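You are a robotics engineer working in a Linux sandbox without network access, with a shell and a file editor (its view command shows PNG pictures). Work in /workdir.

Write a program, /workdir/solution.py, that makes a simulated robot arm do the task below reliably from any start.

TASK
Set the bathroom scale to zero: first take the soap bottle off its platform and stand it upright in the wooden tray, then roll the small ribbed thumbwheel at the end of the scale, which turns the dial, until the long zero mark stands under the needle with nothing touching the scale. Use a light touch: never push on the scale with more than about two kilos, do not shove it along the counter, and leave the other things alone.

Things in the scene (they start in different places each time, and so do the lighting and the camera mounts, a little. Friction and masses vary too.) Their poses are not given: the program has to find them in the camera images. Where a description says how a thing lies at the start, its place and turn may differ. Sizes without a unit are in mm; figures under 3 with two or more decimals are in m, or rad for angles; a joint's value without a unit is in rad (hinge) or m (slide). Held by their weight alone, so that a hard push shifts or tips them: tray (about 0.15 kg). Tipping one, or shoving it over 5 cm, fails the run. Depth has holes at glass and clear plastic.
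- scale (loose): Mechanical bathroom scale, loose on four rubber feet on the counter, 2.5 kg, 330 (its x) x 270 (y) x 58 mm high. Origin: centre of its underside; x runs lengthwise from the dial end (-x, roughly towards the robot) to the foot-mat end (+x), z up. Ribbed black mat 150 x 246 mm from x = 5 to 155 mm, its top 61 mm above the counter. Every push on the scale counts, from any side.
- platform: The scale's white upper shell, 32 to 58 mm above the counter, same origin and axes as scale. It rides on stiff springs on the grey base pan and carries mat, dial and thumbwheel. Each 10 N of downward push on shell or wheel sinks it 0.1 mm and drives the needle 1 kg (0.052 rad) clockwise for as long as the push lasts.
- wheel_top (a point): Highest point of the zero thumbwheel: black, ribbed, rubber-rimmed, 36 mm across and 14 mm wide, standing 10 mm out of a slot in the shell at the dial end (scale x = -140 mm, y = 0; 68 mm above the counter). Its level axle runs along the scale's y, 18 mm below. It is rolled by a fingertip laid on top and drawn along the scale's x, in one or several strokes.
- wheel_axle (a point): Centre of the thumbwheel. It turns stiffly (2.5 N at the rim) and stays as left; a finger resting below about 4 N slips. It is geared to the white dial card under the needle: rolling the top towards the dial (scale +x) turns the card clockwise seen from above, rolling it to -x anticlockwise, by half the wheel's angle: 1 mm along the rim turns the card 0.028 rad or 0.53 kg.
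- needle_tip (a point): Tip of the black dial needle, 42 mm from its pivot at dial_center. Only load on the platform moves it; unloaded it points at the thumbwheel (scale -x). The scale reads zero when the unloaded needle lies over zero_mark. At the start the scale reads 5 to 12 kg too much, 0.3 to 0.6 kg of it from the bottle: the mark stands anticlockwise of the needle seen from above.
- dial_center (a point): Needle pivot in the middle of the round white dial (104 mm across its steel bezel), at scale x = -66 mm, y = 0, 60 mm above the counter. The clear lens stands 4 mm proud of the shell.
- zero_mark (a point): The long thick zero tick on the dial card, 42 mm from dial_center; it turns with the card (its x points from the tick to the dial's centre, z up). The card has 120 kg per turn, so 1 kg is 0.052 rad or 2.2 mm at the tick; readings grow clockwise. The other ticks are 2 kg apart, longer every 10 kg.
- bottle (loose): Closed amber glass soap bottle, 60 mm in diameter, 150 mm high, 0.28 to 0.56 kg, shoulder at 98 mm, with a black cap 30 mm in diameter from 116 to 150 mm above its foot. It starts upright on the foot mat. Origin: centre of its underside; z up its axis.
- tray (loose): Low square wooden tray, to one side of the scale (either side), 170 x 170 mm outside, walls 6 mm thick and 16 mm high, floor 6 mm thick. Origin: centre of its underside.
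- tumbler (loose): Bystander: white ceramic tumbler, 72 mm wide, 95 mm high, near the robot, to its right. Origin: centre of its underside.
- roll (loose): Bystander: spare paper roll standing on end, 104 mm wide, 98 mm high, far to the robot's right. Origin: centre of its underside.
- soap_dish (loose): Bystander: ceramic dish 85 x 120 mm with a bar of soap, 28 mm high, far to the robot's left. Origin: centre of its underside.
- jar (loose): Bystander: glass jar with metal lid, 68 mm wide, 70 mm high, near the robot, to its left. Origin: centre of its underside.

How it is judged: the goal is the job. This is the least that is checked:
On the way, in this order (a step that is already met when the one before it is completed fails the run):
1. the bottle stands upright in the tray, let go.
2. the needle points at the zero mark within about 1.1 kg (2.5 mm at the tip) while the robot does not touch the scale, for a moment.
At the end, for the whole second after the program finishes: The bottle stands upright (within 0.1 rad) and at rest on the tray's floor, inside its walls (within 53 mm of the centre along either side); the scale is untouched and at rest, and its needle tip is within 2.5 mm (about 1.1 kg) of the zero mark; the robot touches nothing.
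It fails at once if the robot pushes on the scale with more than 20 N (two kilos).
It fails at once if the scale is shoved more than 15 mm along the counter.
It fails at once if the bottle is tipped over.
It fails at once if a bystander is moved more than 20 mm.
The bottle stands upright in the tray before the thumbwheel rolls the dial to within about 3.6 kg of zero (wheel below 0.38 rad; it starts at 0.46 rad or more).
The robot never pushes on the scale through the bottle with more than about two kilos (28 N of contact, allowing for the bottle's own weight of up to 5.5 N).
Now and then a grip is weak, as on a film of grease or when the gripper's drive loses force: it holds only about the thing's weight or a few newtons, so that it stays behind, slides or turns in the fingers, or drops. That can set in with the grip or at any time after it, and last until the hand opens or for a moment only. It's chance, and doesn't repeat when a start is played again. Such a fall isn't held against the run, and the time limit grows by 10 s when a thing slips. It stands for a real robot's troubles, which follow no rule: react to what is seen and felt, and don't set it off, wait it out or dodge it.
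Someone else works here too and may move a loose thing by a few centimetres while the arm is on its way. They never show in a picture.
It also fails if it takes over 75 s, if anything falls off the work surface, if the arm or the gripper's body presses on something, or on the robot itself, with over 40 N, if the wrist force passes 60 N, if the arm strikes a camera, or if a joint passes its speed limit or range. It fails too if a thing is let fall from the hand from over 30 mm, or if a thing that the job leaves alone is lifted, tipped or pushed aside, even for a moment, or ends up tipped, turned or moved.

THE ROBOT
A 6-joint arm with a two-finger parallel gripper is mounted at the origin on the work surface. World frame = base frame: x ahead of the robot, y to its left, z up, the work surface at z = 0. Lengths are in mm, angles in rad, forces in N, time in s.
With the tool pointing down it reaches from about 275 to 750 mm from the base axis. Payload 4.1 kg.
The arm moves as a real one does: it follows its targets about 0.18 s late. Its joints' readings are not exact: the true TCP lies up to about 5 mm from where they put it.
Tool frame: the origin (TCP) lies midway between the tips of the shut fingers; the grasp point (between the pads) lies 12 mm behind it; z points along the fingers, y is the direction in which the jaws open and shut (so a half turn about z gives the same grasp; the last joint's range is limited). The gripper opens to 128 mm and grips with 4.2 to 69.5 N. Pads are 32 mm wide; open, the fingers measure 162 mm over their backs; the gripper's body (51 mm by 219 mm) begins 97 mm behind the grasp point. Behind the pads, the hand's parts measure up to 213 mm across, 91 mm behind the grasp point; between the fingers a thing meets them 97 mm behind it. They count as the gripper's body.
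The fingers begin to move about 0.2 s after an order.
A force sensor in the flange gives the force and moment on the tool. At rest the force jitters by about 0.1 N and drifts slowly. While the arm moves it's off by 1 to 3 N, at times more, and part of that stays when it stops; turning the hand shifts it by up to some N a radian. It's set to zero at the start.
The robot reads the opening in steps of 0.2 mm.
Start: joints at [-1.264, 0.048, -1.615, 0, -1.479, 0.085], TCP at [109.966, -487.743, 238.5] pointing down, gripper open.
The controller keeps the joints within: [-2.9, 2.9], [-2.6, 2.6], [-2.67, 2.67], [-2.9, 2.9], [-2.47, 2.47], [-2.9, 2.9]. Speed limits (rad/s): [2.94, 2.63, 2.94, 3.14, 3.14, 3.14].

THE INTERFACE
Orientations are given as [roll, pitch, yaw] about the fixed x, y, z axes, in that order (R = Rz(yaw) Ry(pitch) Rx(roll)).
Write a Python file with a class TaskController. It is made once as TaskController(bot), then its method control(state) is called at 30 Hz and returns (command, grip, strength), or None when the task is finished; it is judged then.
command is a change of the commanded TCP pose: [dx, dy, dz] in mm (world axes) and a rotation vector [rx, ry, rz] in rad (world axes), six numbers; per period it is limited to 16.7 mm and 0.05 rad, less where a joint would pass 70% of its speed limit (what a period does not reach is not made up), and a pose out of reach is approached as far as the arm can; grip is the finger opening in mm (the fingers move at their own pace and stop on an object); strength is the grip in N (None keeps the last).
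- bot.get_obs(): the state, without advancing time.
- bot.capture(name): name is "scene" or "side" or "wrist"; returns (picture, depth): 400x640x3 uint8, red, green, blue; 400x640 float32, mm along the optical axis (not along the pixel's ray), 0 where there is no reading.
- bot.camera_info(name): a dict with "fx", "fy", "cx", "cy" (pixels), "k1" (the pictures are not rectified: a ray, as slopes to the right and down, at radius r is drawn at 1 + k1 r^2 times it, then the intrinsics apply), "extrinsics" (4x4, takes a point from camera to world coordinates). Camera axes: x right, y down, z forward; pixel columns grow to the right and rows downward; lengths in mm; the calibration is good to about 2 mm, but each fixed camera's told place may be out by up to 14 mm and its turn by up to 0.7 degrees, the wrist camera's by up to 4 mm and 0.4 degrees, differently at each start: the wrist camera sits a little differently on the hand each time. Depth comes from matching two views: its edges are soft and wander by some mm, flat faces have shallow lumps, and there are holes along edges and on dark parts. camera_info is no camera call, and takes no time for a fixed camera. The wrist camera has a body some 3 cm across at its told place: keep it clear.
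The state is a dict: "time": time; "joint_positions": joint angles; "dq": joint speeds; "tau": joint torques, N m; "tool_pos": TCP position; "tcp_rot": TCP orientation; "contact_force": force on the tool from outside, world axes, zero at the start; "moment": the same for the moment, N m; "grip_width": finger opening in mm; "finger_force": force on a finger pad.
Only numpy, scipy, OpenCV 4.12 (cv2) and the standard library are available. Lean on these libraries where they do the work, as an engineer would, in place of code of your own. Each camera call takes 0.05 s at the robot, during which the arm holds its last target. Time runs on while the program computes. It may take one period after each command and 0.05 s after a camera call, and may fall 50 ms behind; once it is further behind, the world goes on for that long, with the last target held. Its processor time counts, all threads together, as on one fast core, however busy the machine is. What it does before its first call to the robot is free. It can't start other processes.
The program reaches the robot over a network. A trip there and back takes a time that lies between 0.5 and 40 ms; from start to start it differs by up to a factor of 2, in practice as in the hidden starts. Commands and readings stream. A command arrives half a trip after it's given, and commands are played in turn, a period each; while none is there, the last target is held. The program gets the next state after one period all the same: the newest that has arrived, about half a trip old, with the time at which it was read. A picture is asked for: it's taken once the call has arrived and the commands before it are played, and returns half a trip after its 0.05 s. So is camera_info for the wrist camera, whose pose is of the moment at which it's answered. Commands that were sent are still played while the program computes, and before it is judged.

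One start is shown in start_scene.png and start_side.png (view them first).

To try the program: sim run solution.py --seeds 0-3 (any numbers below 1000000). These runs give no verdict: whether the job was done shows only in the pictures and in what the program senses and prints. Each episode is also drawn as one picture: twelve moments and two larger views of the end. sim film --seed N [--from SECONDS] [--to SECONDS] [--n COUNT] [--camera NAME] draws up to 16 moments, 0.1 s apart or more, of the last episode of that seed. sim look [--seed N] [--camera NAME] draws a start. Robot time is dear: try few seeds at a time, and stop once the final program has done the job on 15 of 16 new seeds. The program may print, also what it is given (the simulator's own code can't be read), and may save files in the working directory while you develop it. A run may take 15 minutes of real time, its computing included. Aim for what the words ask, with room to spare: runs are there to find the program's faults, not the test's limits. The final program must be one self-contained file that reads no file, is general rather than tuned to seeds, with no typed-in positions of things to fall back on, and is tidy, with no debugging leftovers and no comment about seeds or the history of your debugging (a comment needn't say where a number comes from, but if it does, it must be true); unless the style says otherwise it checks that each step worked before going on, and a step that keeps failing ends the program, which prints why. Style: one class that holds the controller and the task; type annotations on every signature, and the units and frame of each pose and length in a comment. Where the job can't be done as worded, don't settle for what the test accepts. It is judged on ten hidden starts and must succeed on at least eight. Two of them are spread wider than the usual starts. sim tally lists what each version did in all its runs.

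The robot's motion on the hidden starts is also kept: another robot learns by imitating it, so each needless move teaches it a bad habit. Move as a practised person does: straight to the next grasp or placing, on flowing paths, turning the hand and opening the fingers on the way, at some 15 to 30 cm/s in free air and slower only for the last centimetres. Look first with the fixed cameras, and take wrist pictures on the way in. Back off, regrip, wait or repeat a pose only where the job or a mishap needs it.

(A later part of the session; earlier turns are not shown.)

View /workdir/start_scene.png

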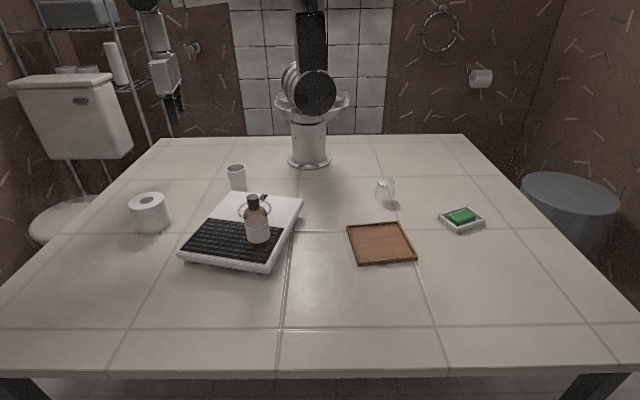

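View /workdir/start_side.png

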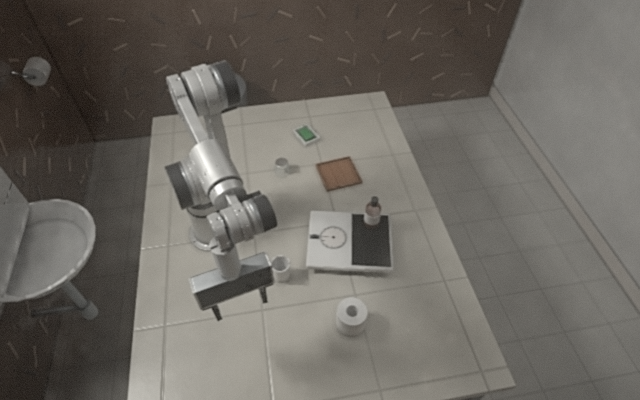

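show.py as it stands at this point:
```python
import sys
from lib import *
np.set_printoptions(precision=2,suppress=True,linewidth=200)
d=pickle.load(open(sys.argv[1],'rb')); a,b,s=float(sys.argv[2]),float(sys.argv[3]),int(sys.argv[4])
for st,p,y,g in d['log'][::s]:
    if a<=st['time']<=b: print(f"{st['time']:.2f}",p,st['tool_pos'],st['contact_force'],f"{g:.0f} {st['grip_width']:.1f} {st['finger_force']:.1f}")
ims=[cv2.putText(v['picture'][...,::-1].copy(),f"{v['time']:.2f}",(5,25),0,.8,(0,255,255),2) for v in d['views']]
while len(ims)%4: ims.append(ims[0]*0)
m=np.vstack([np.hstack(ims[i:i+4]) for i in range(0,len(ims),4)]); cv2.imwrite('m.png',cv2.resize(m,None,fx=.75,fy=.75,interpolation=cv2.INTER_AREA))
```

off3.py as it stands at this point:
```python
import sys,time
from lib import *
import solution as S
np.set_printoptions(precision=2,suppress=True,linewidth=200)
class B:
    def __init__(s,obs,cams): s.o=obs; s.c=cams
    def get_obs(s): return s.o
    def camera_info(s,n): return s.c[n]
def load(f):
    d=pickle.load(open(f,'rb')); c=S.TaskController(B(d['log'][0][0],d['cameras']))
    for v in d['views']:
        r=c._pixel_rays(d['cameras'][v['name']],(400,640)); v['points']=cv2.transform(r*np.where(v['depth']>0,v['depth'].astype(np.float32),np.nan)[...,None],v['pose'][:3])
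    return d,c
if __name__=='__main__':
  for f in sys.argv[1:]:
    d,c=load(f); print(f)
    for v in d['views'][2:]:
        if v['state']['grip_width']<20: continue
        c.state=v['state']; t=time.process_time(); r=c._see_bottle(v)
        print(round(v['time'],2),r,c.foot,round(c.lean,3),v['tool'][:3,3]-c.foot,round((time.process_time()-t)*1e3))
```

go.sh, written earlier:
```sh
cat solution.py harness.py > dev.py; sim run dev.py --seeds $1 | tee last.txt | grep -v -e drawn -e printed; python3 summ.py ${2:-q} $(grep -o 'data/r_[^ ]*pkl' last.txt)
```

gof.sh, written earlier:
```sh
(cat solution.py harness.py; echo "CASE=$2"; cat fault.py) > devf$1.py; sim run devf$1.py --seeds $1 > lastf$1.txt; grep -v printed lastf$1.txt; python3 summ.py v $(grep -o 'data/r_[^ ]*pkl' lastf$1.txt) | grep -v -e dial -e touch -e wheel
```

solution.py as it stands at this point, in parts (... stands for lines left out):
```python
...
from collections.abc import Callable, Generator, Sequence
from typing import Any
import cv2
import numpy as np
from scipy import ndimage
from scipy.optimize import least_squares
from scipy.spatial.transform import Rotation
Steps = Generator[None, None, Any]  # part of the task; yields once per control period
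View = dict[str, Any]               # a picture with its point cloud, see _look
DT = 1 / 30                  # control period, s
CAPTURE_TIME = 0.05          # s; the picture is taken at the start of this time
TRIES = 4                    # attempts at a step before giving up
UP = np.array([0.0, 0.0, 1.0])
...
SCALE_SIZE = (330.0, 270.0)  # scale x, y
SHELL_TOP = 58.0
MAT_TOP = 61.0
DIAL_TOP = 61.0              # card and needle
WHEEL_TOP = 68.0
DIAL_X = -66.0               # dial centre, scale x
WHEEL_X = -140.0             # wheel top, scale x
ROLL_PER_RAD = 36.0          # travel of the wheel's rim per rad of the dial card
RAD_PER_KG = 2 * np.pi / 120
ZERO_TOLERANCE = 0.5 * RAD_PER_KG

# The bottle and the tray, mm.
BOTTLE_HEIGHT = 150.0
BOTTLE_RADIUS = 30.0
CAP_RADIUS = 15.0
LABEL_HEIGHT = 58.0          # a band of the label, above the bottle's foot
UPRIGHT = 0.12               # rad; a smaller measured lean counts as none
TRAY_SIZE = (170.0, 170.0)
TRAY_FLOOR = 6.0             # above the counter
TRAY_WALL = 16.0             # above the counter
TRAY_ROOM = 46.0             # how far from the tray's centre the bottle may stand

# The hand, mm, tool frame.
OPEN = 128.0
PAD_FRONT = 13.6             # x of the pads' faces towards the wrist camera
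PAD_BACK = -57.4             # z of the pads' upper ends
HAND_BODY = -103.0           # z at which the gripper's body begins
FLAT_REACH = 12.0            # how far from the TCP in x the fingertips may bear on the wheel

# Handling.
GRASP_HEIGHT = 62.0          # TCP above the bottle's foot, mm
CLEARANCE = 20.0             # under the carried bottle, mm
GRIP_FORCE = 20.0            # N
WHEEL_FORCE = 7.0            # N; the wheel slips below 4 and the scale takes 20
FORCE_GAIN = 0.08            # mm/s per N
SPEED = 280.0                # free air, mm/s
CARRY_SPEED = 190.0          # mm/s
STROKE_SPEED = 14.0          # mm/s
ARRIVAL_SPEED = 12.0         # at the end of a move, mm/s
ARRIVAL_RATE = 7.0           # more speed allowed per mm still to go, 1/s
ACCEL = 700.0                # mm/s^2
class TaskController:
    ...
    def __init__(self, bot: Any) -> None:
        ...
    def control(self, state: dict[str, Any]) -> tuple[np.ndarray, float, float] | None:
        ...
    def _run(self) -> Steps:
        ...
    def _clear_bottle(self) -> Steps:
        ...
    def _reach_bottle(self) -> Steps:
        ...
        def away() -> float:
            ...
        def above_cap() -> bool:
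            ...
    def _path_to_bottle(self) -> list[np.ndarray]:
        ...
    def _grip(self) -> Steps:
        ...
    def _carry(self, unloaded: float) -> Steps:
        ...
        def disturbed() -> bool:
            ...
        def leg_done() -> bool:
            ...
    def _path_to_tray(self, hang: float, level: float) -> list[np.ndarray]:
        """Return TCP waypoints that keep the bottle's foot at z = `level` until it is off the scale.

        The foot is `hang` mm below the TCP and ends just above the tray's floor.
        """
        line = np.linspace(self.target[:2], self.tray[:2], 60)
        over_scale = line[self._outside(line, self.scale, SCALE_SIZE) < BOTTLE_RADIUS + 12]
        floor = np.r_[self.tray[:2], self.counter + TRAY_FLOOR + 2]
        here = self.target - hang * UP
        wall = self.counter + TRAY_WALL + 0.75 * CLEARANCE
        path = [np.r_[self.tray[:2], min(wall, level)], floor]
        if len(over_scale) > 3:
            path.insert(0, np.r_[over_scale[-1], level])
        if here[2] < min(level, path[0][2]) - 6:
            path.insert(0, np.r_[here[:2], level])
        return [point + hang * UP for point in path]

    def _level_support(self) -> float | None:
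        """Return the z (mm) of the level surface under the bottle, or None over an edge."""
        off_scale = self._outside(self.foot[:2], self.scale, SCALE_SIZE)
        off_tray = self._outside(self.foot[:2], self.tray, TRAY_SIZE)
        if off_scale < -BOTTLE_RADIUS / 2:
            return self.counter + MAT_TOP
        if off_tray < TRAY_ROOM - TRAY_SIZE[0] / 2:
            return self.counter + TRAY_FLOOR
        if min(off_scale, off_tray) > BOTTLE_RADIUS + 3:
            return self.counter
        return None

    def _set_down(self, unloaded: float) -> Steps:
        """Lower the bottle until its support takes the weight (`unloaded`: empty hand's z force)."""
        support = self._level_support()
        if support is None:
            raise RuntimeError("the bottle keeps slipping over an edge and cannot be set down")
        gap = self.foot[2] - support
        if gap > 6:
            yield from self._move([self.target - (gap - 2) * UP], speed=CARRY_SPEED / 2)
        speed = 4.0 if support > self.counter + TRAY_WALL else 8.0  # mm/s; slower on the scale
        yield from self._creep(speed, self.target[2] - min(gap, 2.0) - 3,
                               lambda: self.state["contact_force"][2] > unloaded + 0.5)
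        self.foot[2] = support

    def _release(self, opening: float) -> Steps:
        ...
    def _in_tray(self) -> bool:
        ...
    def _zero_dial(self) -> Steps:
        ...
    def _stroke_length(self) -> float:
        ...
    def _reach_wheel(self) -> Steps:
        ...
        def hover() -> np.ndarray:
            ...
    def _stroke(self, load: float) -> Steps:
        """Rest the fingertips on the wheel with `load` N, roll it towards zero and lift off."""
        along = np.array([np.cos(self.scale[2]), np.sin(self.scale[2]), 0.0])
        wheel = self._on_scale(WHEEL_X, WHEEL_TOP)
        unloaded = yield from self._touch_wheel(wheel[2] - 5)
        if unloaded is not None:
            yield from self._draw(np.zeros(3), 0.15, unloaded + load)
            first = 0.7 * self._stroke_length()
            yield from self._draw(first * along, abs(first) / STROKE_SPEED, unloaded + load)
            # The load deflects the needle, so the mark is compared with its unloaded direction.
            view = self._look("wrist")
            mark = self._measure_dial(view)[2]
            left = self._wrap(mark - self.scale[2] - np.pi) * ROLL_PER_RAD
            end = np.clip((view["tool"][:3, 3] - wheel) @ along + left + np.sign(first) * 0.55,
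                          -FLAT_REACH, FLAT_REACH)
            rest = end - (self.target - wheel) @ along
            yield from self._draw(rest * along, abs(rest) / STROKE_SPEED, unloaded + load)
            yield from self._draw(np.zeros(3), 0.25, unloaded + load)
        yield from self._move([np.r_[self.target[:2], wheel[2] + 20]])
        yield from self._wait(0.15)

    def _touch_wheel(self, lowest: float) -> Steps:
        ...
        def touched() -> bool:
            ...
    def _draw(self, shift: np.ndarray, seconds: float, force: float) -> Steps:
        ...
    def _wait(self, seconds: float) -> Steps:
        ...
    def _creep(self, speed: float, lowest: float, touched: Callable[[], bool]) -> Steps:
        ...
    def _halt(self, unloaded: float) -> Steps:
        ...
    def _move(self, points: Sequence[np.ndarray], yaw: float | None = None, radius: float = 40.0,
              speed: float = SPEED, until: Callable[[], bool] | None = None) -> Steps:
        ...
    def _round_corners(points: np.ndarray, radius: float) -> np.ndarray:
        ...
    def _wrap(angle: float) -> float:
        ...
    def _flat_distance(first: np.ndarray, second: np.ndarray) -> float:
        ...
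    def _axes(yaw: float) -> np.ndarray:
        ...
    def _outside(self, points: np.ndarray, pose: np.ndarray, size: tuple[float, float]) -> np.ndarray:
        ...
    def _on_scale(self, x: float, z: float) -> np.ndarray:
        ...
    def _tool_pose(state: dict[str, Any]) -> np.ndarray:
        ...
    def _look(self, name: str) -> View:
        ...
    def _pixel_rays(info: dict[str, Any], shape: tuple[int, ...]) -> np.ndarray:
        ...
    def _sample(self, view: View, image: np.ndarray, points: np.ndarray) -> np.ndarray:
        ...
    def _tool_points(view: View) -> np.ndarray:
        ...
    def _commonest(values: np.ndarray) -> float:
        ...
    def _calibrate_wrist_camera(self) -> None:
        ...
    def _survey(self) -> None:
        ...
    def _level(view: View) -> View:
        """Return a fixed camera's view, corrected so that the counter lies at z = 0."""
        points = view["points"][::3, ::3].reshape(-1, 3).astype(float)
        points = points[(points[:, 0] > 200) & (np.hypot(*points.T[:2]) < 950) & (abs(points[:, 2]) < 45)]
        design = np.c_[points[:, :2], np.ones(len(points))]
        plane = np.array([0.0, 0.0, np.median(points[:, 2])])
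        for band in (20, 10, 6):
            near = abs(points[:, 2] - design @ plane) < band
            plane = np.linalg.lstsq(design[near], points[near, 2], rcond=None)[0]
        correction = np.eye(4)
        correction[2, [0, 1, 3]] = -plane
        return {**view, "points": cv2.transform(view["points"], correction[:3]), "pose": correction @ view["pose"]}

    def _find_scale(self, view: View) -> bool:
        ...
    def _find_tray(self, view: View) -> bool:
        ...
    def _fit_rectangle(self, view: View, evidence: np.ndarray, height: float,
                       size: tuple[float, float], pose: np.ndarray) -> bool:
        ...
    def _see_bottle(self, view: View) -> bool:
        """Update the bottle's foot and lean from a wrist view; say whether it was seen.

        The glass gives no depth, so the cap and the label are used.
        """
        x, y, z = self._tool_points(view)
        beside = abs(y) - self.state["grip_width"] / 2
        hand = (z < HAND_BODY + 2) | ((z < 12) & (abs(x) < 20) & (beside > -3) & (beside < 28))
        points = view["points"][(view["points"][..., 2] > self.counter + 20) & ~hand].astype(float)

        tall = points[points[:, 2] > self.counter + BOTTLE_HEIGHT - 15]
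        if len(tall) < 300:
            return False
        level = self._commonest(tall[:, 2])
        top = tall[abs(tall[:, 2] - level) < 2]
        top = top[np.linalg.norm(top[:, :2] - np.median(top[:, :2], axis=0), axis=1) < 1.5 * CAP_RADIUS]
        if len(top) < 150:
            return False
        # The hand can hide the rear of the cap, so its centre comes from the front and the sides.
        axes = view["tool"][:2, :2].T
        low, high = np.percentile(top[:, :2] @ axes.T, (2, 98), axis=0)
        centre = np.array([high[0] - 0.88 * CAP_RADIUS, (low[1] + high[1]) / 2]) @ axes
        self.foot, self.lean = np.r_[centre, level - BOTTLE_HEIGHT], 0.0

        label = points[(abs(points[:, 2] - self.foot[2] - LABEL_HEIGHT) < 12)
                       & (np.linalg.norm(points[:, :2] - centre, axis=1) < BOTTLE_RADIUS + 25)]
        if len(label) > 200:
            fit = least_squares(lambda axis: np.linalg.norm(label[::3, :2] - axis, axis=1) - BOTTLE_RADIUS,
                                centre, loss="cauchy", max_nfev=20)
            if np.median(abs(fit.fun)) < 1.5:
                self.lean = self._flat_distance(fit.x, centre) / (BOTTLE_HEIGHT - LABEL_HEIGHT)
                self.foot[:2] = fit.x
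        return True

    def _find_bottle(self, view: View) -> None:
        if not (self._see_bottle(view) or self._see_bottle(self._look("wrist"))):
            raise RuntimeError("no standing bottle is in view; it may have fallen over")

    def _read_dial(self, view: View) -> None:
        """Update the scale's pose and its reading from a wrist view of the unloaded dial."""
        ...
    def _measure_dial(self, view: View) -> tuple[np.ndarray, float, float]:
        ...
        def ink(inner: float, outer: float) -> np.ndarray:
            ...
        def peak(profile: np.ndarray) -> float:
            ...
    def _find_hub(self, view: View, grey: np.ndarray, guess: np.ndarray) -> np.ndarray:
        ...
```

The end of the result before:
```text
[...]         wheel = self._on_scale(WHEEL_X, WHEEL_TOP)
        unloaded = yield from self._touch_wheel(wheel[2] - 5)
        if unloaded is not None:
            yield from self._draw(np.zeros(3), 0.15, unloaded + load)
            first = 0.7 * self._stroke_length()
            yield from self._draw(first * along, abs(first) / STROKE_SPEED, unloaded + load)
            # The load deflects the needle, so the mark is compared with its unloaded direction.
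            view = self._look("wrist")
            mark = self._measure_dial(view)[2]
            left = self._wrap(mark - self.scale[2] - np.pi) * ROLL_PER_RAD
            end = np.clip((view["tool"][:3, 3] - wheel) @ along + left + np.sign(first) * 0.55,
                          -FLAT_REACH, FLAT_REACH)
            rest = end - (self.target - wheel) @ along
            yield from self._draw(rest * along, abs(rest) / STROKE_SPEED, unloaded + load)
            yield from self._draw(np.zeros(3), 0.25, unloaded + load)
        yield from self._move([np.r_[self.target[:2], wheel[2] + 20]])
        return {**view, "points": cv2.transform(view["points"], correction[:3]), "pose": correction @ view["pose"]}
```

```bash
cd /workdir; python3 - <<'E'
s=open('solution.py').read()
def rep(a,b):
    global s
    assert s.count(a)==1,a
    s=s.replace(a,b)
rep("np.sign(first) * 0.55,","np.sign(first) * STROKE_LOSS,")
rep("FORCE_GAIN = 0.08 ","STROKE_LOSS = 0.55           # by which the arm stops short against the wheel, mm\nFORCE_GAIN = 0.08 ")
rep('''        return {**view, "points": cv2.transform(view["points"], correction[:3]), "pose": correction @ view["pose"]}''','''        return {**view, "points": cv2.transform(view["points"], correction[:3]),
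                "pose": correction @ view["pose"]}''')
rep("UPRIGHT = 0.12               # rad; a smaller measured lean counts as none","UPRIGHT = 0.1                # largest lean that counts as upright, rad")
open('solution.py','w').write(s)
E
sim run solution.py --seeds 100-107 | tee final1.txt | grep -v printed
```

```text
seed 100: ran (16.72 s, 0.14 s of it while the program computed)
  peaks (forces smoothed over 0.04 s; joint_speed as a share of its limit): {'wrist_N': 10.86, 'joint_speed': 0.22}
    The grip on the bottle changed; stopping to look.
    Done: the bottle is in the tray and the scale reads -0.17 kg.
seed 101: ran (21.68 s, 0.14 s of it while the program computed)
  peaks (forces smoothed over 0.04 s; joint_speed as a share of its limit): {'wrist_N': 4.23, 'joint_speed': 0.29}
    The grip on the bottle changed; stopping to look.
    The bottle is not standing in the tray yet; taking it again.
    The grip on the bottle changed; stopping to look.
    The bottle is not standing in the tray yet; taking it again.
    The grip on the bottle changed; stopping to look.
    The bottle is not standing in the tray yet; taking it again.
    The grip on the bottle changed; stopping to look.
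    The bottle is not standing in the tray yet; taking it again.
    Giving up: the bottle could not be stood in the tray.
seed 102: ran (15.77 s, 0.16 s of it while the program computed)
  peaks (forces smoothed over 0.04 s; joint_speed as a share of its limit): {'wrist_N': 12.64, 'joint_speed': 0.21}; upsets: ['tray was moved 26 mm at 5.6 s']
    Done: the bottle is in the tray and the scale reads +0.33 kg.
seed 103: ran (15.1 s, 0.14 s of it while the program computed)
  peaks (forces smoothed over 0.04 s; joint_speed as a share of its limit): {'wrist_N': 9.93, 'joint_speed': 0.23}; upsets: ['tray was moved 18 mm at 5.5 s']
    Done: the bottle is in the tray and the scale reads +0.08 kg.
seed 104: ran (15.02 s, 0.15 s of it while the program computed)
  peaks (forces smoothed over 0.04 s; joint_speed as a share of its limit): {'wrist_N': 17.47, 'joint_speed': 0.21}
    Done: the bottle is in the tray and the scale reads +0.17 kg.
seed 105: ran (16.19 s, 0.14 s of it while the program computed)
  peaks (forces smoothed over 0.04 s; joint_speed as a share of its limit): {'wrist_N': 9.95, 'joint_speed': 0.32}; upsets: ['tray was moved 29 mm at 6.3 s']
    Done: the bottle is in the tray and the scale reads -0.08 kg.
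seed 106: ran (16.77 s, 0.16 s of it while the program computed)
  peaks (forces smoothed over 0.04 s; joint_speed as a share of its limit): {'wrist_N': 14.77, 'joint_speed': 0.33}
    Done: the bottle is in the tray and the scale reads +0.25 kg.
seed 107: ran (15.91 s, 0.15 s of it while the program computed)
  peaks (forces smoothed over 0.04 s; joint_speed as a share of its limit): {'wrist_N': 10.41, 'joint_speed': 0.23}
    Done: the bottle is in the tray and the scale reads +0.25 kg.
seed 100 drawn, picture: /workdir/pics/film_35_100.png
seed 101 drawn, picture: /workdir/pics/film_35_101.png
seed 102 drawn, picture: /workdir/pics/film_35_102.png
seed 103 drawn, picture: /workdir/pics/film_35_103.png
seed 104 drawn, picture: /workdir/pics/film_35_104.png
seed 105 drawn, picture: /workdir/pics/film_35_105.png
seed 106 drawn, picture: /workdir/pics/film_35_106.png
seed 107 drawn, picture: /workdir/pics/film_35_107.png
8 run
```

```bash
cd /workdir; bash go.sh 100-101 v; python3 show.py $(grep -o 'data/r_[^ ]*pkl' last.txt | tail -1) 4 6.5 2
```

View /workdir/m.png

```text
seed 100: ran (15.47 s, 0.14 s of it while the program computed)
  peaks (forces smoothed over 0.04 s; joint_speed as a share of its limit): {'wrist_N': 9.69, 'joint_speed': 0.22}
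    Done: the bottle is in the tray and the scale reads -0.08 kg.
    data/r_1302.5_29.6.pkl [  75.9  -20.8 -192.7]
seed 101: ran (21.73 s, 0.19 s of it while the program computed)
  peaks (forces smoothed over 0.04 s; joint_speed as a share of its limit): {'wrist_N': 4.23, 'joint_speed': 0.29}
    The grip on the bottle changed; stopping to look.
    The bottle is not standing in the tray yet; taking it again.
    The grip on the bottle changed; stopping to look.
    The bottle is not standing in the tray yet; taking it again.
    The grip on the bottle changed; stopping to look.
    The bottle is not standing in the tray yet; taking it again.
    The grip on the bottle changed; stopping to look.
    The bottle is not standing in the tray yet; taking it again.
    Giving up: the bottle could not be stood in the tray.
    data/r_1300.8_47.6.pkl [  74.7  -21.3 -191.6]
2 run
== data/r_1302.5_29.6.pkl
   0.16 scale True [ 6.09634e+02 -2.06988e+02 -1.00000e-01]
   0.16 tray True [5.57263e+02 2.12238e+02 1.00000e-01] 0.0
   2.44 bottle True [ 647.889 -164.086   58.62 ] 0.012 hang 194.689
   2.92 bottle True [ 647.324 -163.83    59.53 ] 0.0 hang 191.508
   2.92 scale True [ 5.95699e+02 -2.20665e+02 -1.00000e-01]
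   3.68 bottle True [ 647.989 -163.887   60.258] 0.021 hang 66.141
   4.63 bottle True [ 646.149 -163.62    66.494] 0.027 hang 61.679
   6.39 bottle True [584.63  100.014  51.902] 0.025 hang 61.587
   6.39 tray True [5.47812e+02 2.06265e+02 1.00000e-01] -2.666
   7.28 bottle True [547.377 204.845   7.015] 0.027 hang 61.648
   8.40 bottle True [549.192 205.441   7.174] 0.012 hang 110.215
   8.40 tray True [5.48311e+02 2.01290e+02 1.00000e-01] 0.709
   10.05 dial [ 5.99075e+02 -2.18182e+02 -6.10000e-02] -0.546 kg 4.833
   10.87 dial [ 5.99842e+02 -2.16953e+02 -1.00000e-01] -0.716 kg 5.583
   11.32 dial [ 5.99757e+02 -2.16791e+02 -1.00000e-01] -0.723 kg 5.583
   12.22 touch 0.231 dz 0.011 ff 0.43
   14.17 dial [ 5.99672e+02 -2.16687e+02 -9.60000e-02] -0.798 kg -0.083
   grip peak dF [1.84 6.22 5.95] carry Fz -3.5 place peak 7.7 width 59.841 59.841 ff 19.438982605934143 20.014870315790176
   wheel |F|max 10.4 Fz [ 1  4  4  6  6  6  6  6  7  8  8  8  9 10  3] 2ff/Fz 0.97
== data/r_1300.8_47.6.pkl
   0.17 scale True [5.62893e+02 2.19878e+02 4.00000e-01]
   0.17 tray True [ 6.53992e+02 -1.88644e+02 -2.50000e-02] 0.0
   3.25 bottle True [520.453 270.048  56.98 ] 0.09 hang 197.171
   3.74 bottle True [520.43  269.325  58.056] 0.085 hang 193.245
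   3.74 scale True [5.59262e+02 2.15628e+02 4.00000e-01]
   4.54 bottle True [521.292 269.943  59.317] 0.069 hang 65.428
   5.53 bottle True [520.518 268.841  59.354] 0.06 hang 67.737
   6.12 bottle True [521.397 269.548  67.799] 0.062 hang 70.188
   8.39 bottle True [520.566 269.088  59.475] 0.063 hang 67.932
   8.39 tray False [ 6.53992e+02 -1.88644e+02 -2.50000e-02] 0.0
   8.72 bottle True [520.645 269.194  59.324] 0.064 hang 66.097
   9.72 bottle True [520.877 268.77   64.48 ] 0.06 hang 65.907
   10.31 bottle True [522.309 269.385  67.214] 0.064 hang 71.736
   12.57 bottle True [521.647 268.72   59.571] 0.067 hang 69.475
   12.57 tray False [ 6.53992e+02 -1.88644e+02 -2.50000e-02] 0.0
   12.93 bottle True [521.414 268.842  59.129] 0.065 hang 66.16
   13.93 bottle True [522.083 268.779  55.729] 0.057 hang 74.168
   14.52 bottle True [523.199 269.091  64.207] 0.063 hang 74.88
   16.44 bottle True [522.19  269.004  59.559] 0.072 hang 73.912
   16.44 tray False [ 6.53992e+02 -1.88644e+02 -2.50000e-02] 0.0
   16.87 bottle True [522.057 268.972  59.46 ] 0.068 hang 65.944
   17.87 bottle True [522.81  268.848  53.739] 0.059 hang 76.777
   18.46 bottle True [523.764 269.188  63.957] 0.066 hang 75.301
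   20.38 bottle True [522.673 268.689  59.579] 0.072 hang 74.024
   20.38 tray False [ 6.53992e+02 -1.88644e+02 -2.50000e-02] 0.0
   grip peak dF [1.28 0.98 4.27] carry Fz -3.1 place peak -3.0 width 59.109 59.291999999999994 ff 19.995258506387472 20.001019835472107
4.04 [520.43 269.33 141.53] [520.48 270.14 188.94] [-3.39 -6.58 -0.64] 128 127.9 0.0
4.11 [520.43 269.33 133.1 ] [519.51 269.54 172.21] [-3.17 -7.1  -0.74] 128 127.9 0.0
4.17 [520.43 269.33 127.6 ] [518.07 268.63 156.85] [-1.07 -9.02 -1.07] 128 127.9 0.0
4.24 [520.43 269.33 124.15] [517.11 268.06 144.4 ] [-2.88 -8.51 -0.74] 128 127.9 0.0
4.31 [520.43 269.33 121.98] [517.01 267.99 135.36] [-2.29 -7.21 -0.52] 128 127.9 0.0
4.38 [520.43 269.33 120.66] [517.87 268.52 129.64] [-3.05 -8.14  0.32] 128 127.9 0.0
4.44 [520.43 269.33 120.06] [519.15 269.32 126.28] [-2.77 -7.64 -0.97] 128 127.9 0.0
4.58 [520.43 269.33 120.06] [520.75 270.02 122.89] [-2.83 -7.75  0.27] 0 127.9 0.0
4.64 [520.43 269.33 120.06] [520.86 269.89 122.01] [-2.39 -7.8   0.23] 0 127.9 0.0
4.71 [520.43 269.33 120.06] [520.76 269.73 121.46] [-2.19 -7.97  0.08] 0 127.9 0.0
4.78 [520.43 269.33 120.06] [520.73 269.67 121.17] [-2.42 -7.97  0.47] 0 126.5 0.0
4.84 [520.43 269.33 120.06] [520.73 269.57 120.96] [-2.36 -8.    0.66] 0 116.4 0.0
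4.91 [520.43 269.33 120.06] [520.71 269.56 120.81] [-2.09 -7.83  0.5 ] 0 103.4 0.0
4.97 [520.43 269.33 120.06] [520.66 269.49 120.6 ] [-2.25 -7.86  0.36] 0 89.5 0.0
5.04 [520.43 269.33 120.06] [520.56 269.41 120.37] [-2.53 -8.02 -0.24] 0 75.4 0.0
5.11 [520.43 269.33 120.06] [520.49 269.41 120.22] [-2.23 -7.93  0.58] 0 61.3 0.0
5.17 [520.43 269.33 121.64] [520.5  269.4  120.23] [-2.45 -8.16  2.35] 0 59.3 20.0
5.24 [520.43 269.33 126.28] [520.47 269.39 120.2 ] [-2.84 -8.46  2.5 ] 0 59.3 20.0
5.31 [520.43 269.33 132.06] [520.39 269.33 120.25] [-1.21 -7.93  0.62] 0 59.3 20.0
5.38 [520.43 269.33 135.75] [519.42 268.73 121.05] [-2.02 -8.28 -4.15] 0 59.3 20.0
5.44 [520.43 269.33 138.05] [518.63 268.26 124.07] [-3.06 -8.45 -5.06] 0 59.3 20.0
5.57 [519.81 268.98 138.05] [520.48 269.37 133.71] [-1.69 -8.51 -3.89] 0 59.3 20.0
5.63 [519.81 268.98 138.05] [521.55 270.05 137.63] [-1.84 -7.28 -2.86] 0 59.3 20.0
5.70 [519.81 268.98 138.05] [521.57 270.07 139.2 ] [-2.71 -7.4  -2.97] 0 59.3 20.0
5.77 [519.81 268.98 138.05] [520.88 269.64 139.15] [-2.5  -7.61 -3.29] 0 59.3 20.0
5.83 [519.81 268.98 138.05] [520.17 269.2  138.6 ] [-2.46 -7.55 -3.73] 0 59.3 20.0
5.90 [519.81 268.98 138.05] [519.78 268.96 138.24] [-2.77 -7.89 -3.32] 0 59.3 20.0
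5.97 [519.81 268.98 138.05] [519.74 268.92 138.16] [-3.01 -7.6  -3.15] 0 59.3 20.0
6.03 [519.81 268.98 138.05] [519.65 268.89 138.03] [-2.87 -7.56 -3.03] 0 59.3 20.0
6.16 [519.81 268.98 136.6 ] [519.62 268.88 137.86] [-3.16 -7.46 -3.28] 0 59.3 20.0
6.22 [519.81 268.98 134.68] [519.59 268.87 137.83] [-2.82 -7.79 -3.12] 0 59.3 20.0
6.29 [519.81 268.98 133.48] [519.58 268.82 137.65] [-3.06 -8.09 -2.97] 0 59.3 20.0
6.36 [519.81 268.98 133.13] [519.93 269.07 136.91] [-2.74 -7.89 -2.64] 0 59.3 20.0
6.42 [519.81 268.98 133.13] [519.95 269.09 135.44] [-1.81 -8.19 -3.08] 0 59.3 20.0
6.49 [519.81 268.98 132.86] [519.58 268.82 133.94] [-2.66 -8.44 -3.8 ] 0 59.3 20.0
```

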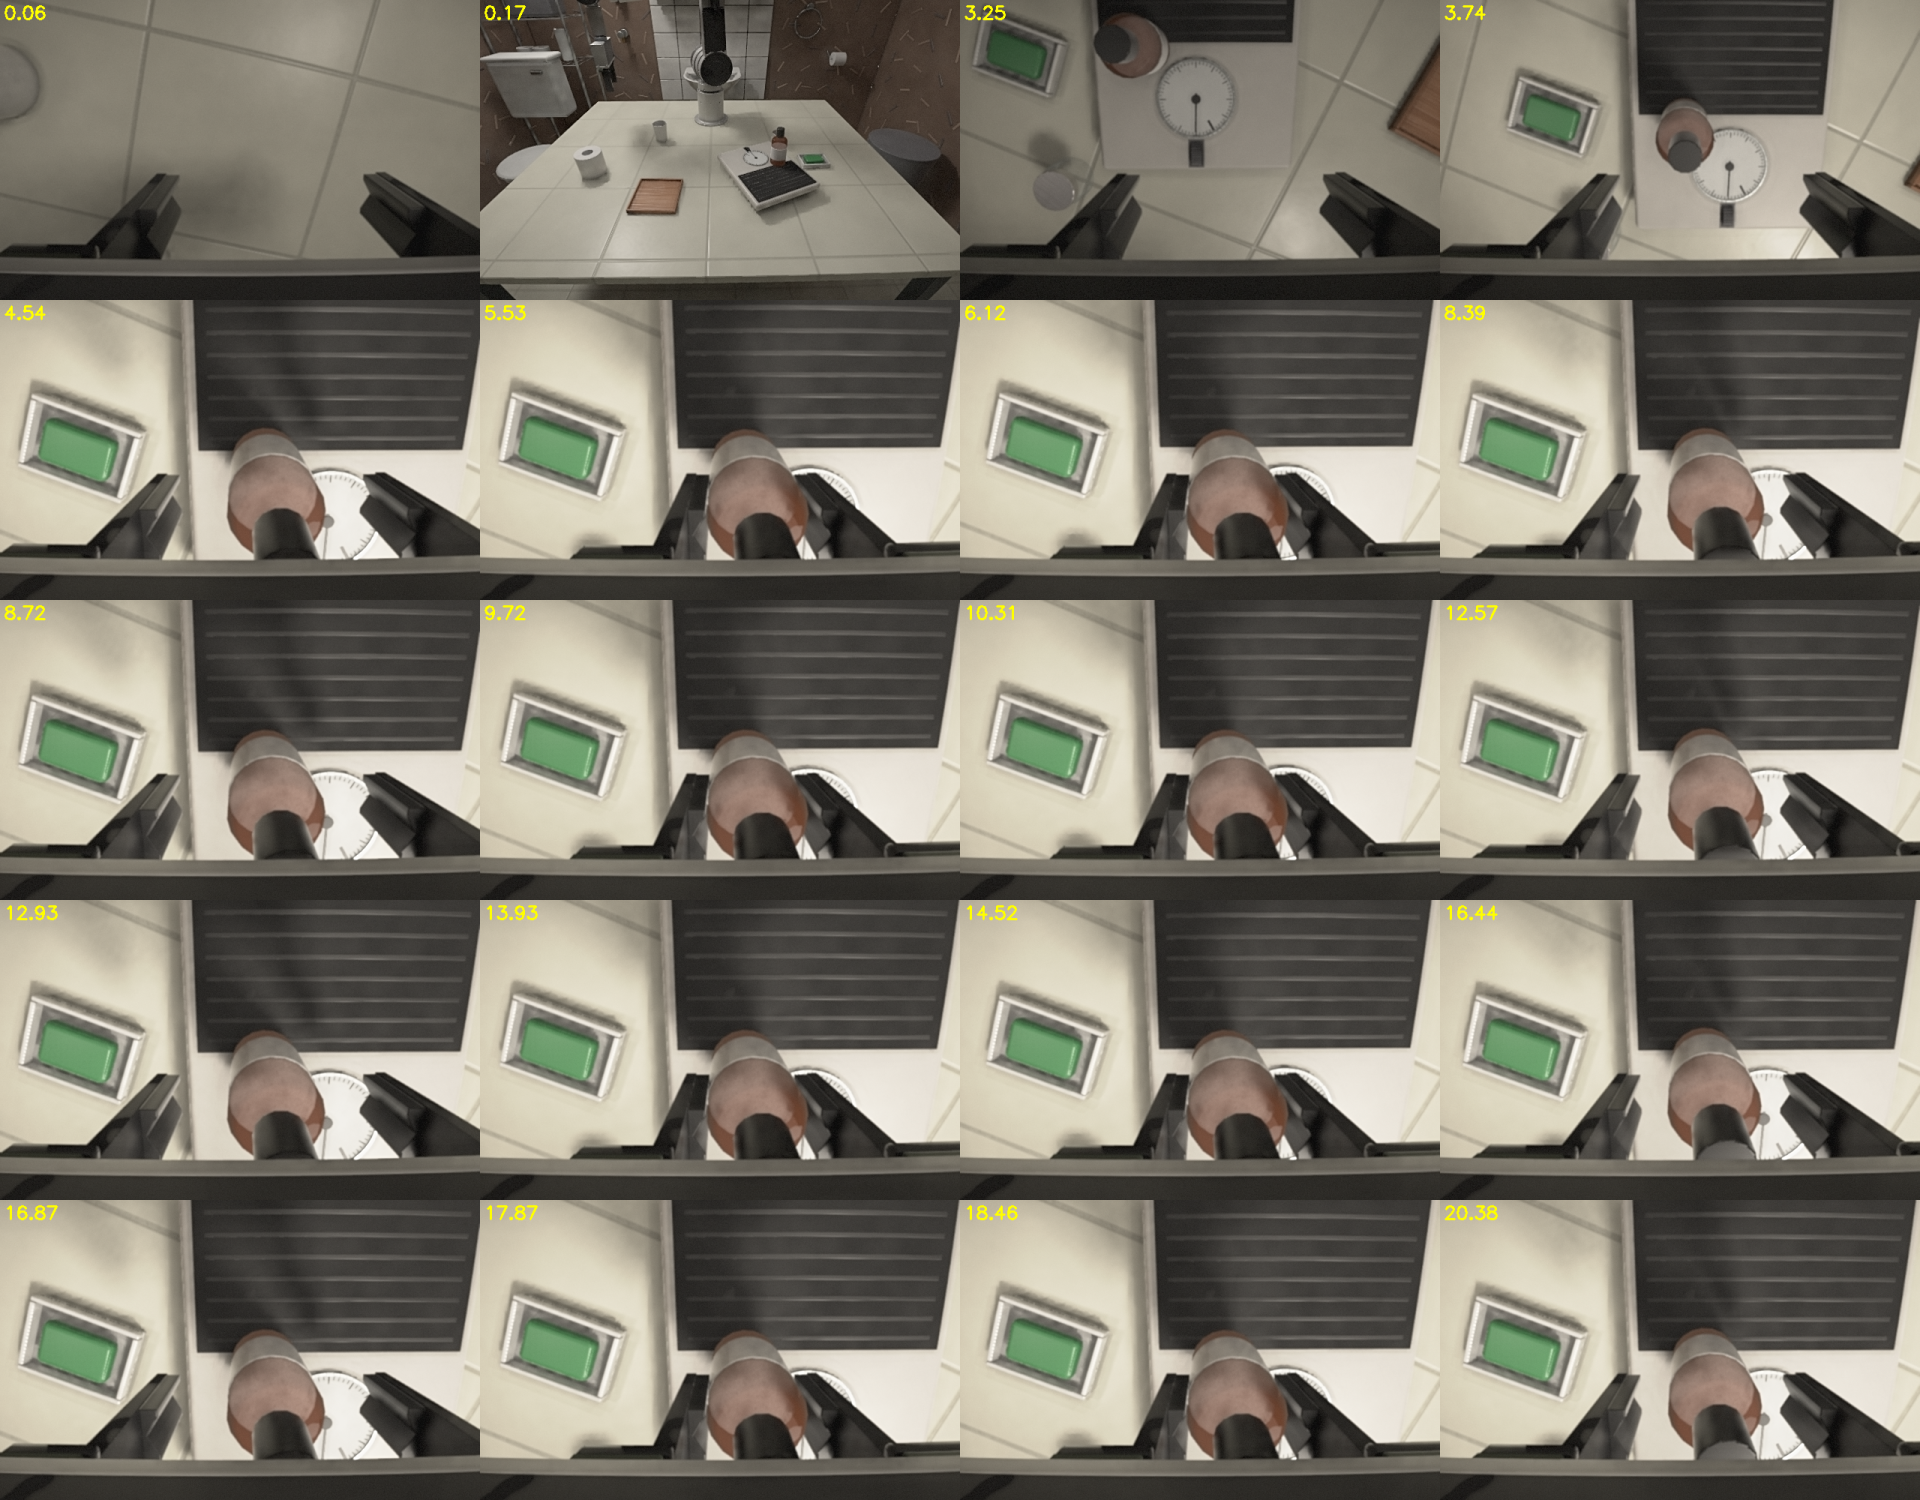

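```bash
cd /workdir; python3 - <<'E'
s=open('solution.py').read()
a=s.index("        self.foot, self.lean = np.r_[centre, level"); b=s.index("    def _find_bottle")
s=s[:a]+'''        if level > view["tool"][2, 3] + 55:  # deep in the hand its top can be hidden altogether
            side = self._fit_circle(tall[(tall[:, 2] < level - 4) & (tall[:, 2] > level - 40)], centre, CAP_RADIUS)
            if side is None:
                return False
            centre, level = side[0], np.percentile(side[1][:, 2], 2) + CAP_SIDE
        self.foot, self.lean = np.r_[centre, level - BOTTLE_HEIGHT], 0.0
        label = self._fit_circle(points[abs(points[:, 2] - self.foot[2] - LABEL_HEIGHT) < 12],
                                 centre, BOTTLE_RADIUS)
        if label is not None:
            self.lean = self._flat_distance(label[0], centre) / (BOTTLE_HEIGHT - CAP_SIDE / 2 - LABEL_HEIGHT)
            self.foot[:2] = label[0]
        return True

    @staticmethod
    def _fit_circle(points: np.ndarray, guess: np.ndarray, radius: float) -> tuple[np.ndarray, np.ndarray] | None:
        """Fit an upright cylinder near `guess` (xy, mm, world); return its xy and the points on it."""
        def misfit(centre: np.ndarray) -> np.ndarray:
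            return np.linalg.norm(near[:, :2] - centre, axis=1) - radius

        near = points[np.linalg.norm(points[:, :2] - guess, axis=1) < 1.8 * radius][::2]
        if len(near) < 100:
            return None
        fit = least_squares(misfit, guess, loss="cauchy", max_nfev=20)
        on_it = abs(fit.fun) < 1.5
        return (fit.x, near[on_it]) if on_it.mean() > 0.5 else None

'''+s[b:]
s=s.replace("CAP_RADIUS = 15.0\n","CAP_RADIUS = 15.0\nCAP_SIDE = 31.0              # from the lowest depth readings on the cap up to its top\n")
open('solution.py','w').write(s)
E
cat > off5.py <<'E'
from off3 import *
import os
for f in sorted(glob.glob('data/r_*'),key=os.path.getmtime)[-16:]:
    d,c=load(f); o=[]; old={e.split()[0]:e.split()[-1] for e in d['ev'] if ' bottle ' in e}
    for v in d['views'][2:]:
        if v['name']!='wrist' or v['state']['grip_width']<20: continue
        c.state=v['state']; r=c._see_bottle(v); h=v['tool'][2,3]-c.foot[2]
        if h<100: o.append(f"{'' if r else 'FAIL'}{h:.1f}/{float(old.get('%.2f'%v['time'],0)):.1f}({c.lean:.2f})")
    L=d['log']; held=[l[0] for l in L if l[0]['finger_force']>10 and l[0]['grip_width']>50]
    tr=[e for e in d['ev'] if ' tray T' in e]; hb=[e for e in d['ev'] if ' bottle ' in e and float(e.split()[0])<held[-1]['time']][-1]
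    print(f,' '.join(o[:9])); print('      felt counter',round(held[-1]['tool_pos'][2]-float(hb.split()[-1])-6,1),'seen',[e.split()[-1] for e in tr[1:]], 'Fz end',round(max(h['contact_force'][2] for h in held[-20:]),1))
E
python3 off5.py
```

```text
data/r_1292.4_50.1.pkl 64.0/63.5(0.00) 55.6/55.2(0.01) 55.4/55.2(0.00) 53.1/55.2(0.01) 43.6/54.9(0.00) 47.0/57.4(0.00) 60.6/71.6(0.00) 66.3/66.4(0.01) 66.8/66.4(0.00)
      felt counter -0.9 seen ['-1.561', '-1.493', '-1.66', '-1.598'] Fz end 31.6
data/r_1315.0_38.3.pkl 62.8/62.7(0.00) 56.8/56.7(0.01) 57.0/56.7(0.01) 54.6/56.7(0.01) 44.9/56.6(0.00) 60.7/72.0(0.00) 67.2/67.5(0.01) 67.3/67.4(0.00) 65.3/67.4(0.00)
      felt counter -1.0 seen ['-1.318', '-0.606', '-0.566', '-0.367'] Fz end 12.9
data/r_1290.4_38.9.pkl 64.5/64.2(0.01) 56.1/55.9(0.00) 56.1/56.3(0.00) 55.9/55.9(0.00) 44.1/55.7(0.00) 46.9/58.4(0.01) 59.5/71.3(0.01) 66.5/67.3(0.02) 67.8/67.3(0.02)
      felt counter -1.1 seen ['-0.51', '-0.908', '-0.028', '-0.722'] Fz end 25.5
data/r_1272.8_48.5.pkl 64.9/64.4(0.01) 56.2/56.1(0.01) 56.3/56.3(0.00) 51.1/56.2(0.01) 45.0/56.4(0.00) 60.6/71.6(0.00) 66.7/66.8(0.01) 67.0/66.7(0.00) 66.5/66.7(0.00)
      felt counter -0.8 seen ['-2.243', '-0.949', '-1.08', '-1.167'] Fz end 20.8
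data/r_1318.8_42.0.pkl 65.4/65.8(0.01) 61.2/61.2(0.01) 61.2/61.1(0.01) 55.0/61.1(0.01)
      felt counter -1.2 seen ['-0.045', '-0.808'] Fz end 19.1
data/r_1283.3_32.9.pkl 67.2/66.5(0.01) 62.8/62.0(0.01) 62.6/61.9(0.01) 52.5/62.0(0.01)
      felt counter -1.0 seen ['-2.606', '1.291'] Fz end 18.3
data/r_1271.5_54.2.pkl 67.3/67.1(0.01) 63.2/62.8(0.01) 63.2/62.8(0.01) 56.1/62.8(0.01)
      felt counter -0.7 seen ['0.636', '-0.751'] Fz end 12.2
data/r_1275.8_28.9.pkl 65.4/65.0(0.01) 60.9/60.1(0.02) 56.8/73.6(0.01) 67.0/70.9(0.01) 70.9/70.8(0.01) 61.5/70.9(0.01)
      felt counter -0.7 seen ['-1.98', '-2.021', '-1.931'] Fz end 12.4
data/r_1306.8_59.6.pkl 68.0/67.4(0.01) 62.5/62.1(0.01) 62.5/62.1(0.01) 53.2/62.2(0.01)
      felt counter -1.2 seen ['-2.245', '1.143'] Fz end 15.9
data/r_1306.8_50.5.pkl 67.0/66.4(0.01) 69.0/68.5(0.01) 79.8/79.8(0.01) 79.4/79.3(0.01) 65.5/65.0(0.01) 62.1/61.9(0.01) 61.9/61.9(0.00)
      felt counter -1.0 seen ['-1.262', '-0.836'] Fz end 15.3
data/r_1269.1_40.2.pkl 66.3/65.7(0.00) 62.2/61.5(0.01) 81.4/81.0(0.00) 81.0/80.6(0.00) 63.7/63.4(0.01) 64.7/64.2(0.00) 64.6/64.2(0.00)
      felt counter -0.9 seen ['-1.47', '-1.956'] Fz end 2.7
data/r_1313.5_36.3.pkl 67.3/67.0(0.00) 62.7/62.2(0.00) 62.3/62.1(0.00) 92.7/92.9(0.03)
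      felt counter -0.4 seen ['-1.265', '1.401'] Fz end 11.8
data/r_1313.6_52.6.pkl 67.4/67.0(0.00) 62.8/62.4(0.01) 62.6/62.3(0.00) 55.0/62.5(0.01)
      felt counter -1.2 seen ['-0.568', '-0.735'] Fz end 16.1
data/r_1274.9_60.8.pkl 66.8/66.6(0.00) 62.5/62.0(0.00) 62.3/62.0(0.00) 54.3/62.1(0.00)
      felt counter -1.0 seen ['-1.032', '-0.707'] Fz end 11.5
data/r_1302.5_29.6.pkl 66.5/66.1(0.01) 61.9/61.7(0.01) 61.8/61.6(0.00) 52.2/61.6(0.01)
      felt counter -0.9 seen ['-2.666', '0.709'] Fz end 7.7
data/r_1300.8_47.6.pkl 65.3/65.4(0.09) 61.5/67.7(0.08) 61.8/70.2(0.08) 68.0/67.9(0.08) 66.3/66.1(0.08) 62.7/65.9(0.07) 62.6/71.7(0.08) 69.6/69.5(0.09) 66.5/66.2(0.09)
      felt counter 52.3 seen [] Fz end -3.0
```

```bash
cd /workdir; python3 - <<'E'
s=open('solution.py').read()
def rep(a,b):
    global s
    assert s.count(a)==1,a
    s=s.replace(a,b)
rep('''self._fit_circle(tall[(tall[:, 2] < level - 4) & (tall[:, 2] > level - 40)], centre, CAP_RADIUS)''','''self._fit_circle(points[abs(points[:, 2] - level + 22) < 18], centre, CAP_RADIUS)''')
rep("self.counter + TRAY_FLOOR + 2]","self.counter + TRAY_FLOOR + self._landing_gap()]")
rep('''        if gap > 6:
            yield from self._move([self.target - (gap - 2) * UP], speed=CARRY_SPEED / 2)
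''','''        lowest = self.target[2] - gap - 3.5
        if gap > self._landing_gap() + 2:
            yield from self._move([self.target - (gap - self._landing_gap()) * UP], speed=CARRY_SPEED / 2)
''')
rep('''        yield from self._creep(speed, self.target[2] - min(gap, 2.0) - 3,
                               lambda: self.state["contact_force"][2] > unloaded + 0.5)
        self.foot[2] = support
''','''        yield from self._creep(speed, lowest, lambda: self.state["contact_force"][2] > unloaded + 0.5)
        self.foot[2], self.lean = support, 0.0
''')
rep('''    def _level_support(''','''    def _landing_gap(self) -> float:
        """Return the height of the foot (mm) from which it is lowered by touch; a lean dips its rim."""
        return 3.5 + BOTTLE_RADIUS * min(self.lean, 0.3)

    def _level_support(''')
rep("UPRIGHT = 0.1                # largest lean that counts as upright, rad","UPRIGHT = 0.12               # rad; on the tray's wall the bottle would lean more than this")
rep('''    def _fit_circle(points: np.ndarray, guess: np.ndarray, radius: float) -> tuple[np.ndarray, np.ndarray] | None:''','''    def _fit_circle(points: np.ndarray, guess: np.ndarray,
                    radius: float) -> tuple[np.ndarray, np.ndarray] | None:''')
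rep("CAP_SIDE = 31.0 ","CAP_SIDE = 31.4 ")
open('solution.py','w').write(s)
E
python3 off5.py | grep data; awk 'length>112' solution.py; bash go.sh 101 v;  bash gof.sh 11 "('slip',0,9)" | grep -v -e 'tray [TF]' -e scale\ [TF]
```

```text
data/r_1292.4_50.1.pkl 63.6/63.5(0.00) 55.2/55.2(0.01) 55.0/55.2(0.00) 55.3/55.2(0.01) 54.8/54.9(0.00) 57.5/57.4(0.00) 71.7/71.6(0.00) 66.2/66.4(0.01) 66.4/66.4(0.00)
data/r_1315.0_38.3.pkl 62.4/62.7(0.00) 56.4/56.7(0.01) 56.6/56.7(0.01) 56.4/56.7(0.01) 56.0/56.6(0.00) 72.1/72.0(0.00) 67.6/67.5(0.01) 66.9/67.4(0.00) 67.4/67.4(0.00)
data/r_1290.4_38.9.pkl 64.1/64.2(0.01) 55.7/55.9(0.00) 55.7/56.3(0.00) 55.6/55.9(0.00) 55.3/55.7(0.01) 58.1/58.4(0.01) 71.0/71.3(0.01) 67.5/67.3(0.02) 67.4/67.3(0.02)
data/r_1272.8_48.5.pkl 64.5/64.4(0.00) 55.8/56.1(0.01) 55.9/56.3(0.00) 55.5/56.2(0.01) 56.1/56.4(0.00) 71.7/71.6(0.00) 66.5/66.8(0.01) 66.6/66.7(0.00) 66.3/66.7(0.00)
data/r_1318.8_42.0.pkl 65.0/65.8(0.01) 60.8/61.2(0.01) 60.8/61.1(0.01) 60.6/61.1(0.01)
data/r_1283.3_32.9.pkl 66.8/66.5(0.01) 62.4/62.0(0.01) 62.2/61.9(0.01) 62.3/62.0(0.01)
data/r_1271.5_54.2.pkl 66.9/67.1(0.01) 62.8/62.8(0.01) 62.8/62.8(0.01) 62.7/62.8(0.01)
data/r_1275.8_28.9.pkl 65.0/65.0(0.01) 60.5/60.1(0.02) 73.5/73.6(0.02) 70.9/70.9(0.02) 70.5/70.8(0.01) 70.8/70.9(0.01)
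data/r_1306.8_59.6.pkl 67.6/67.4(0.01) 62.1/62.1(0.01) 62.1/62.1(0.01) 62.5/62.2(0.01)
data/r_1306.8_50.5.pkl 66.6/66.4(0.01) 68.6/68.5(0.01) 79.4/79.8(0.01) 79.0/79.3(0.01) 65.1/65.0(0.01) 61.7/61.9(0.01) 61.5/61.9(0.00)
data/r_1269.1_40.2.pkl 65.9/65.7(0.00) 61.8/61.5(0.01) 81.0/81.0(0.00) 80.6/80.6(0.00) 63.3/63.4(0.01) 64.3/64.2(0.00) 64.2/64.2(0.00)
data/r_1313.5_36.3.pkl 66.9/67.0(0.00) 62.3/62.2(0.00) 61.9/62.1(0.00) 92.3/92.9(0.03)
data/r_1313.6_52.6.pkl 67.0/67.0(0.00) 62.4/62.4(0.01) 62.2/62.3(0.00) 62.6/62.5(0.01)
data/r_1274.9_60.8.pkl 66.4/66.6(0.00) 62.1/62.0(0.00) 61.9/62.0(0.00) 62.1/62.1(0.00)
data/r_1302.5_29.6.pkl 66.1/66.1(0.01) 61.5/61.7(0.01) 61.4/61.6(0.00) 61.6/61.6(0.01)
data/r_1300.8_47.6.pkl 64.9/65.4(0.09) 61.1/67.7(0.08) 61.4/70.2(0.08) 67.6/67.9(0.08) 65.9/66.1(0.08) 62.3/65.9(0.07) 62.2/71.7(0.08) 69.2/69.5(0.09) 66.1/66.2(0.09)
seed 101: ran (17.7 s, 0.14 s of it while the program computed)
  peaks (forces smoothed over 0.04 s; joint_speed as a share of its limit): {'wrist_N': 10.4, 'joint_speed': 0.29}
    Done: the bottle is in the tray and the scale reads +0.08 kg.
    data/r_1300.8_47.6.pkl [  74.7  -21.3 -191.6]
1 run
== data/r_1300.8_47.6.pkl
   0.17 scale True [5.62893e+02 2.19878e+02 4.00000e-01]
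   0.17 tray True [ 6.53992e+02 -1.88644e+02 -2.50000e-02] 0.0
   3.25 bottle True [520.493 269.998  56.98 ] 0.109 hang 197.171
   3.74 bottle True [520.454 269.252  58.056] 0.103 hang 193.244
   3.74 scale True [5.59262e+02 2.15628e+02 4.00000e-01]
   4.54 bottle True [521.285 269.903  59.698] 0.086 hang 65.045
   5.53 bottle True [519.993 268.574  66.09 ] 0.078 hang 60.999
   7.76 bottle True [621.649 -74.842  54.899] 0.076 hang 61.356
   7.76 tray True [ 6.46182e+02 -2.00953e+02 -2.50000e-02] -0.86
   8.69 bottle True [ 645.947 -200.263   12.241] 0.074 hang 61.683
   10.28 bottle True [ 651.05  -199.296    5.146] 0.027 hang 111.549
   10.28 tray True [ 6.43870e+02 -1.93392e+02 -2.50000e-02] -1.32
   11.95 dial [5.50006e+02 2.18081e+02 4.10000e-01] -1.707 kg 9.917
   12.81 dial [5.52094e+02 2.16493e+02 4.06000e-01] -0.684 kg 10.0
   13.88 touch 0.297 dz -0.093 ff 0.358
   16.40 dial [5.52230e+02 2.15998e+02 4.01000e-01] -0.712 kg 0.083
   grip peak dF [1.3  1.19 4.22] carry Fz -3.1 place peak 5.0 width 59.291999999999994 59.291999999999994 ff 19.999359101057053 20.00053871423006
   wheel |F|max 10.9 Fz [ 1  5  6  7  8  7  7  7  7  6  6  7  9  8  7  8  9 10 10 10] 2ff/Fz 0.98
seed 11: ran (19.52 s, 0.14 s of it while the program computed)
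  peaks (forces smoothed over 0.04 s; joint_speed as a share of its limit): {'wrist_N': 11.98, 'joint_speed': 0.22}
    slack from 3.9167 [ 613.34676636 -324.99096444  122.1127449 ]
    The grip on the bottle changed; stopping to look.
    The bottle is not standing in the tray yet; taking it again.
    Done: the bottle is in the tray and the scale reads -0.17 kg.
    data/r_1283.3_32.9.pkl [  76.2  -22.3 -194. ]
seed 11 drawn, picture: /workdir/pics/film_39_11.png
1 run
== data/r_1283.3_32.9.pkl
   2.08 bottle True [ 612.096 -324.762   58.547] 0.011 hang 194.112
   2.56 bottle True [ 613.178 -325.039   59.897] 0.0 hang 190.963
   3.32 bottle True [ 613.45  -325.015   60.286] 0.011 hang 66.47
   4.30 bottle True [ 612.219 -324.361   60.126] 0.005 hang 68.822
   4.89 bottle True [ 611.936 -324.423   59.956] 0.008 hang 80.236
   5.38 bottle True [ 611.915 -324.553   60.032] 0.011 hang 79.7
   5.87 bottle True [ 612.214 -324.295   59.637] 0.007 hang 65.175
   6.85 bottle True [ 611.346 -324.266   68.229] 0.007 hang 61.868
   9.94 bottle True [502.579 187.556  46.804] 0.011 hang 61.855
   10.86 bottle True [483.009 310.446   9.818] 0.01 hang 61.837
   12.34 bottle True [484.034 311.518   5.147] 0.016 hang 109.877
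   14.30 dial [ 5.42054e+02 -2.47194e+02 -4.19000e-01] 0.251 kg 6.167
   15.12 dial [ 5.43193e+02 -2.42284e+02 -3.93000e-01] -0.346 kg 5.75
   16.28 touch 0.742 dz -0.482 ff 0.719
   18.23 dial [ 5.43307e+02 -2.41590e+02 -3.80000e-01] -0.38 kg -0.167
   grip peak dF [2.56 7.43 5.67] carry Fz -3.4 place peak 12.9 width 59.109 59.475 ff 5.2128898445516825 20.01842323690653
   wheel |F|max 9.7 Fz [1 5 5 6 7 7 6 5 6 7 8 8 9 9 3] 2ff/Fz 1.07
```

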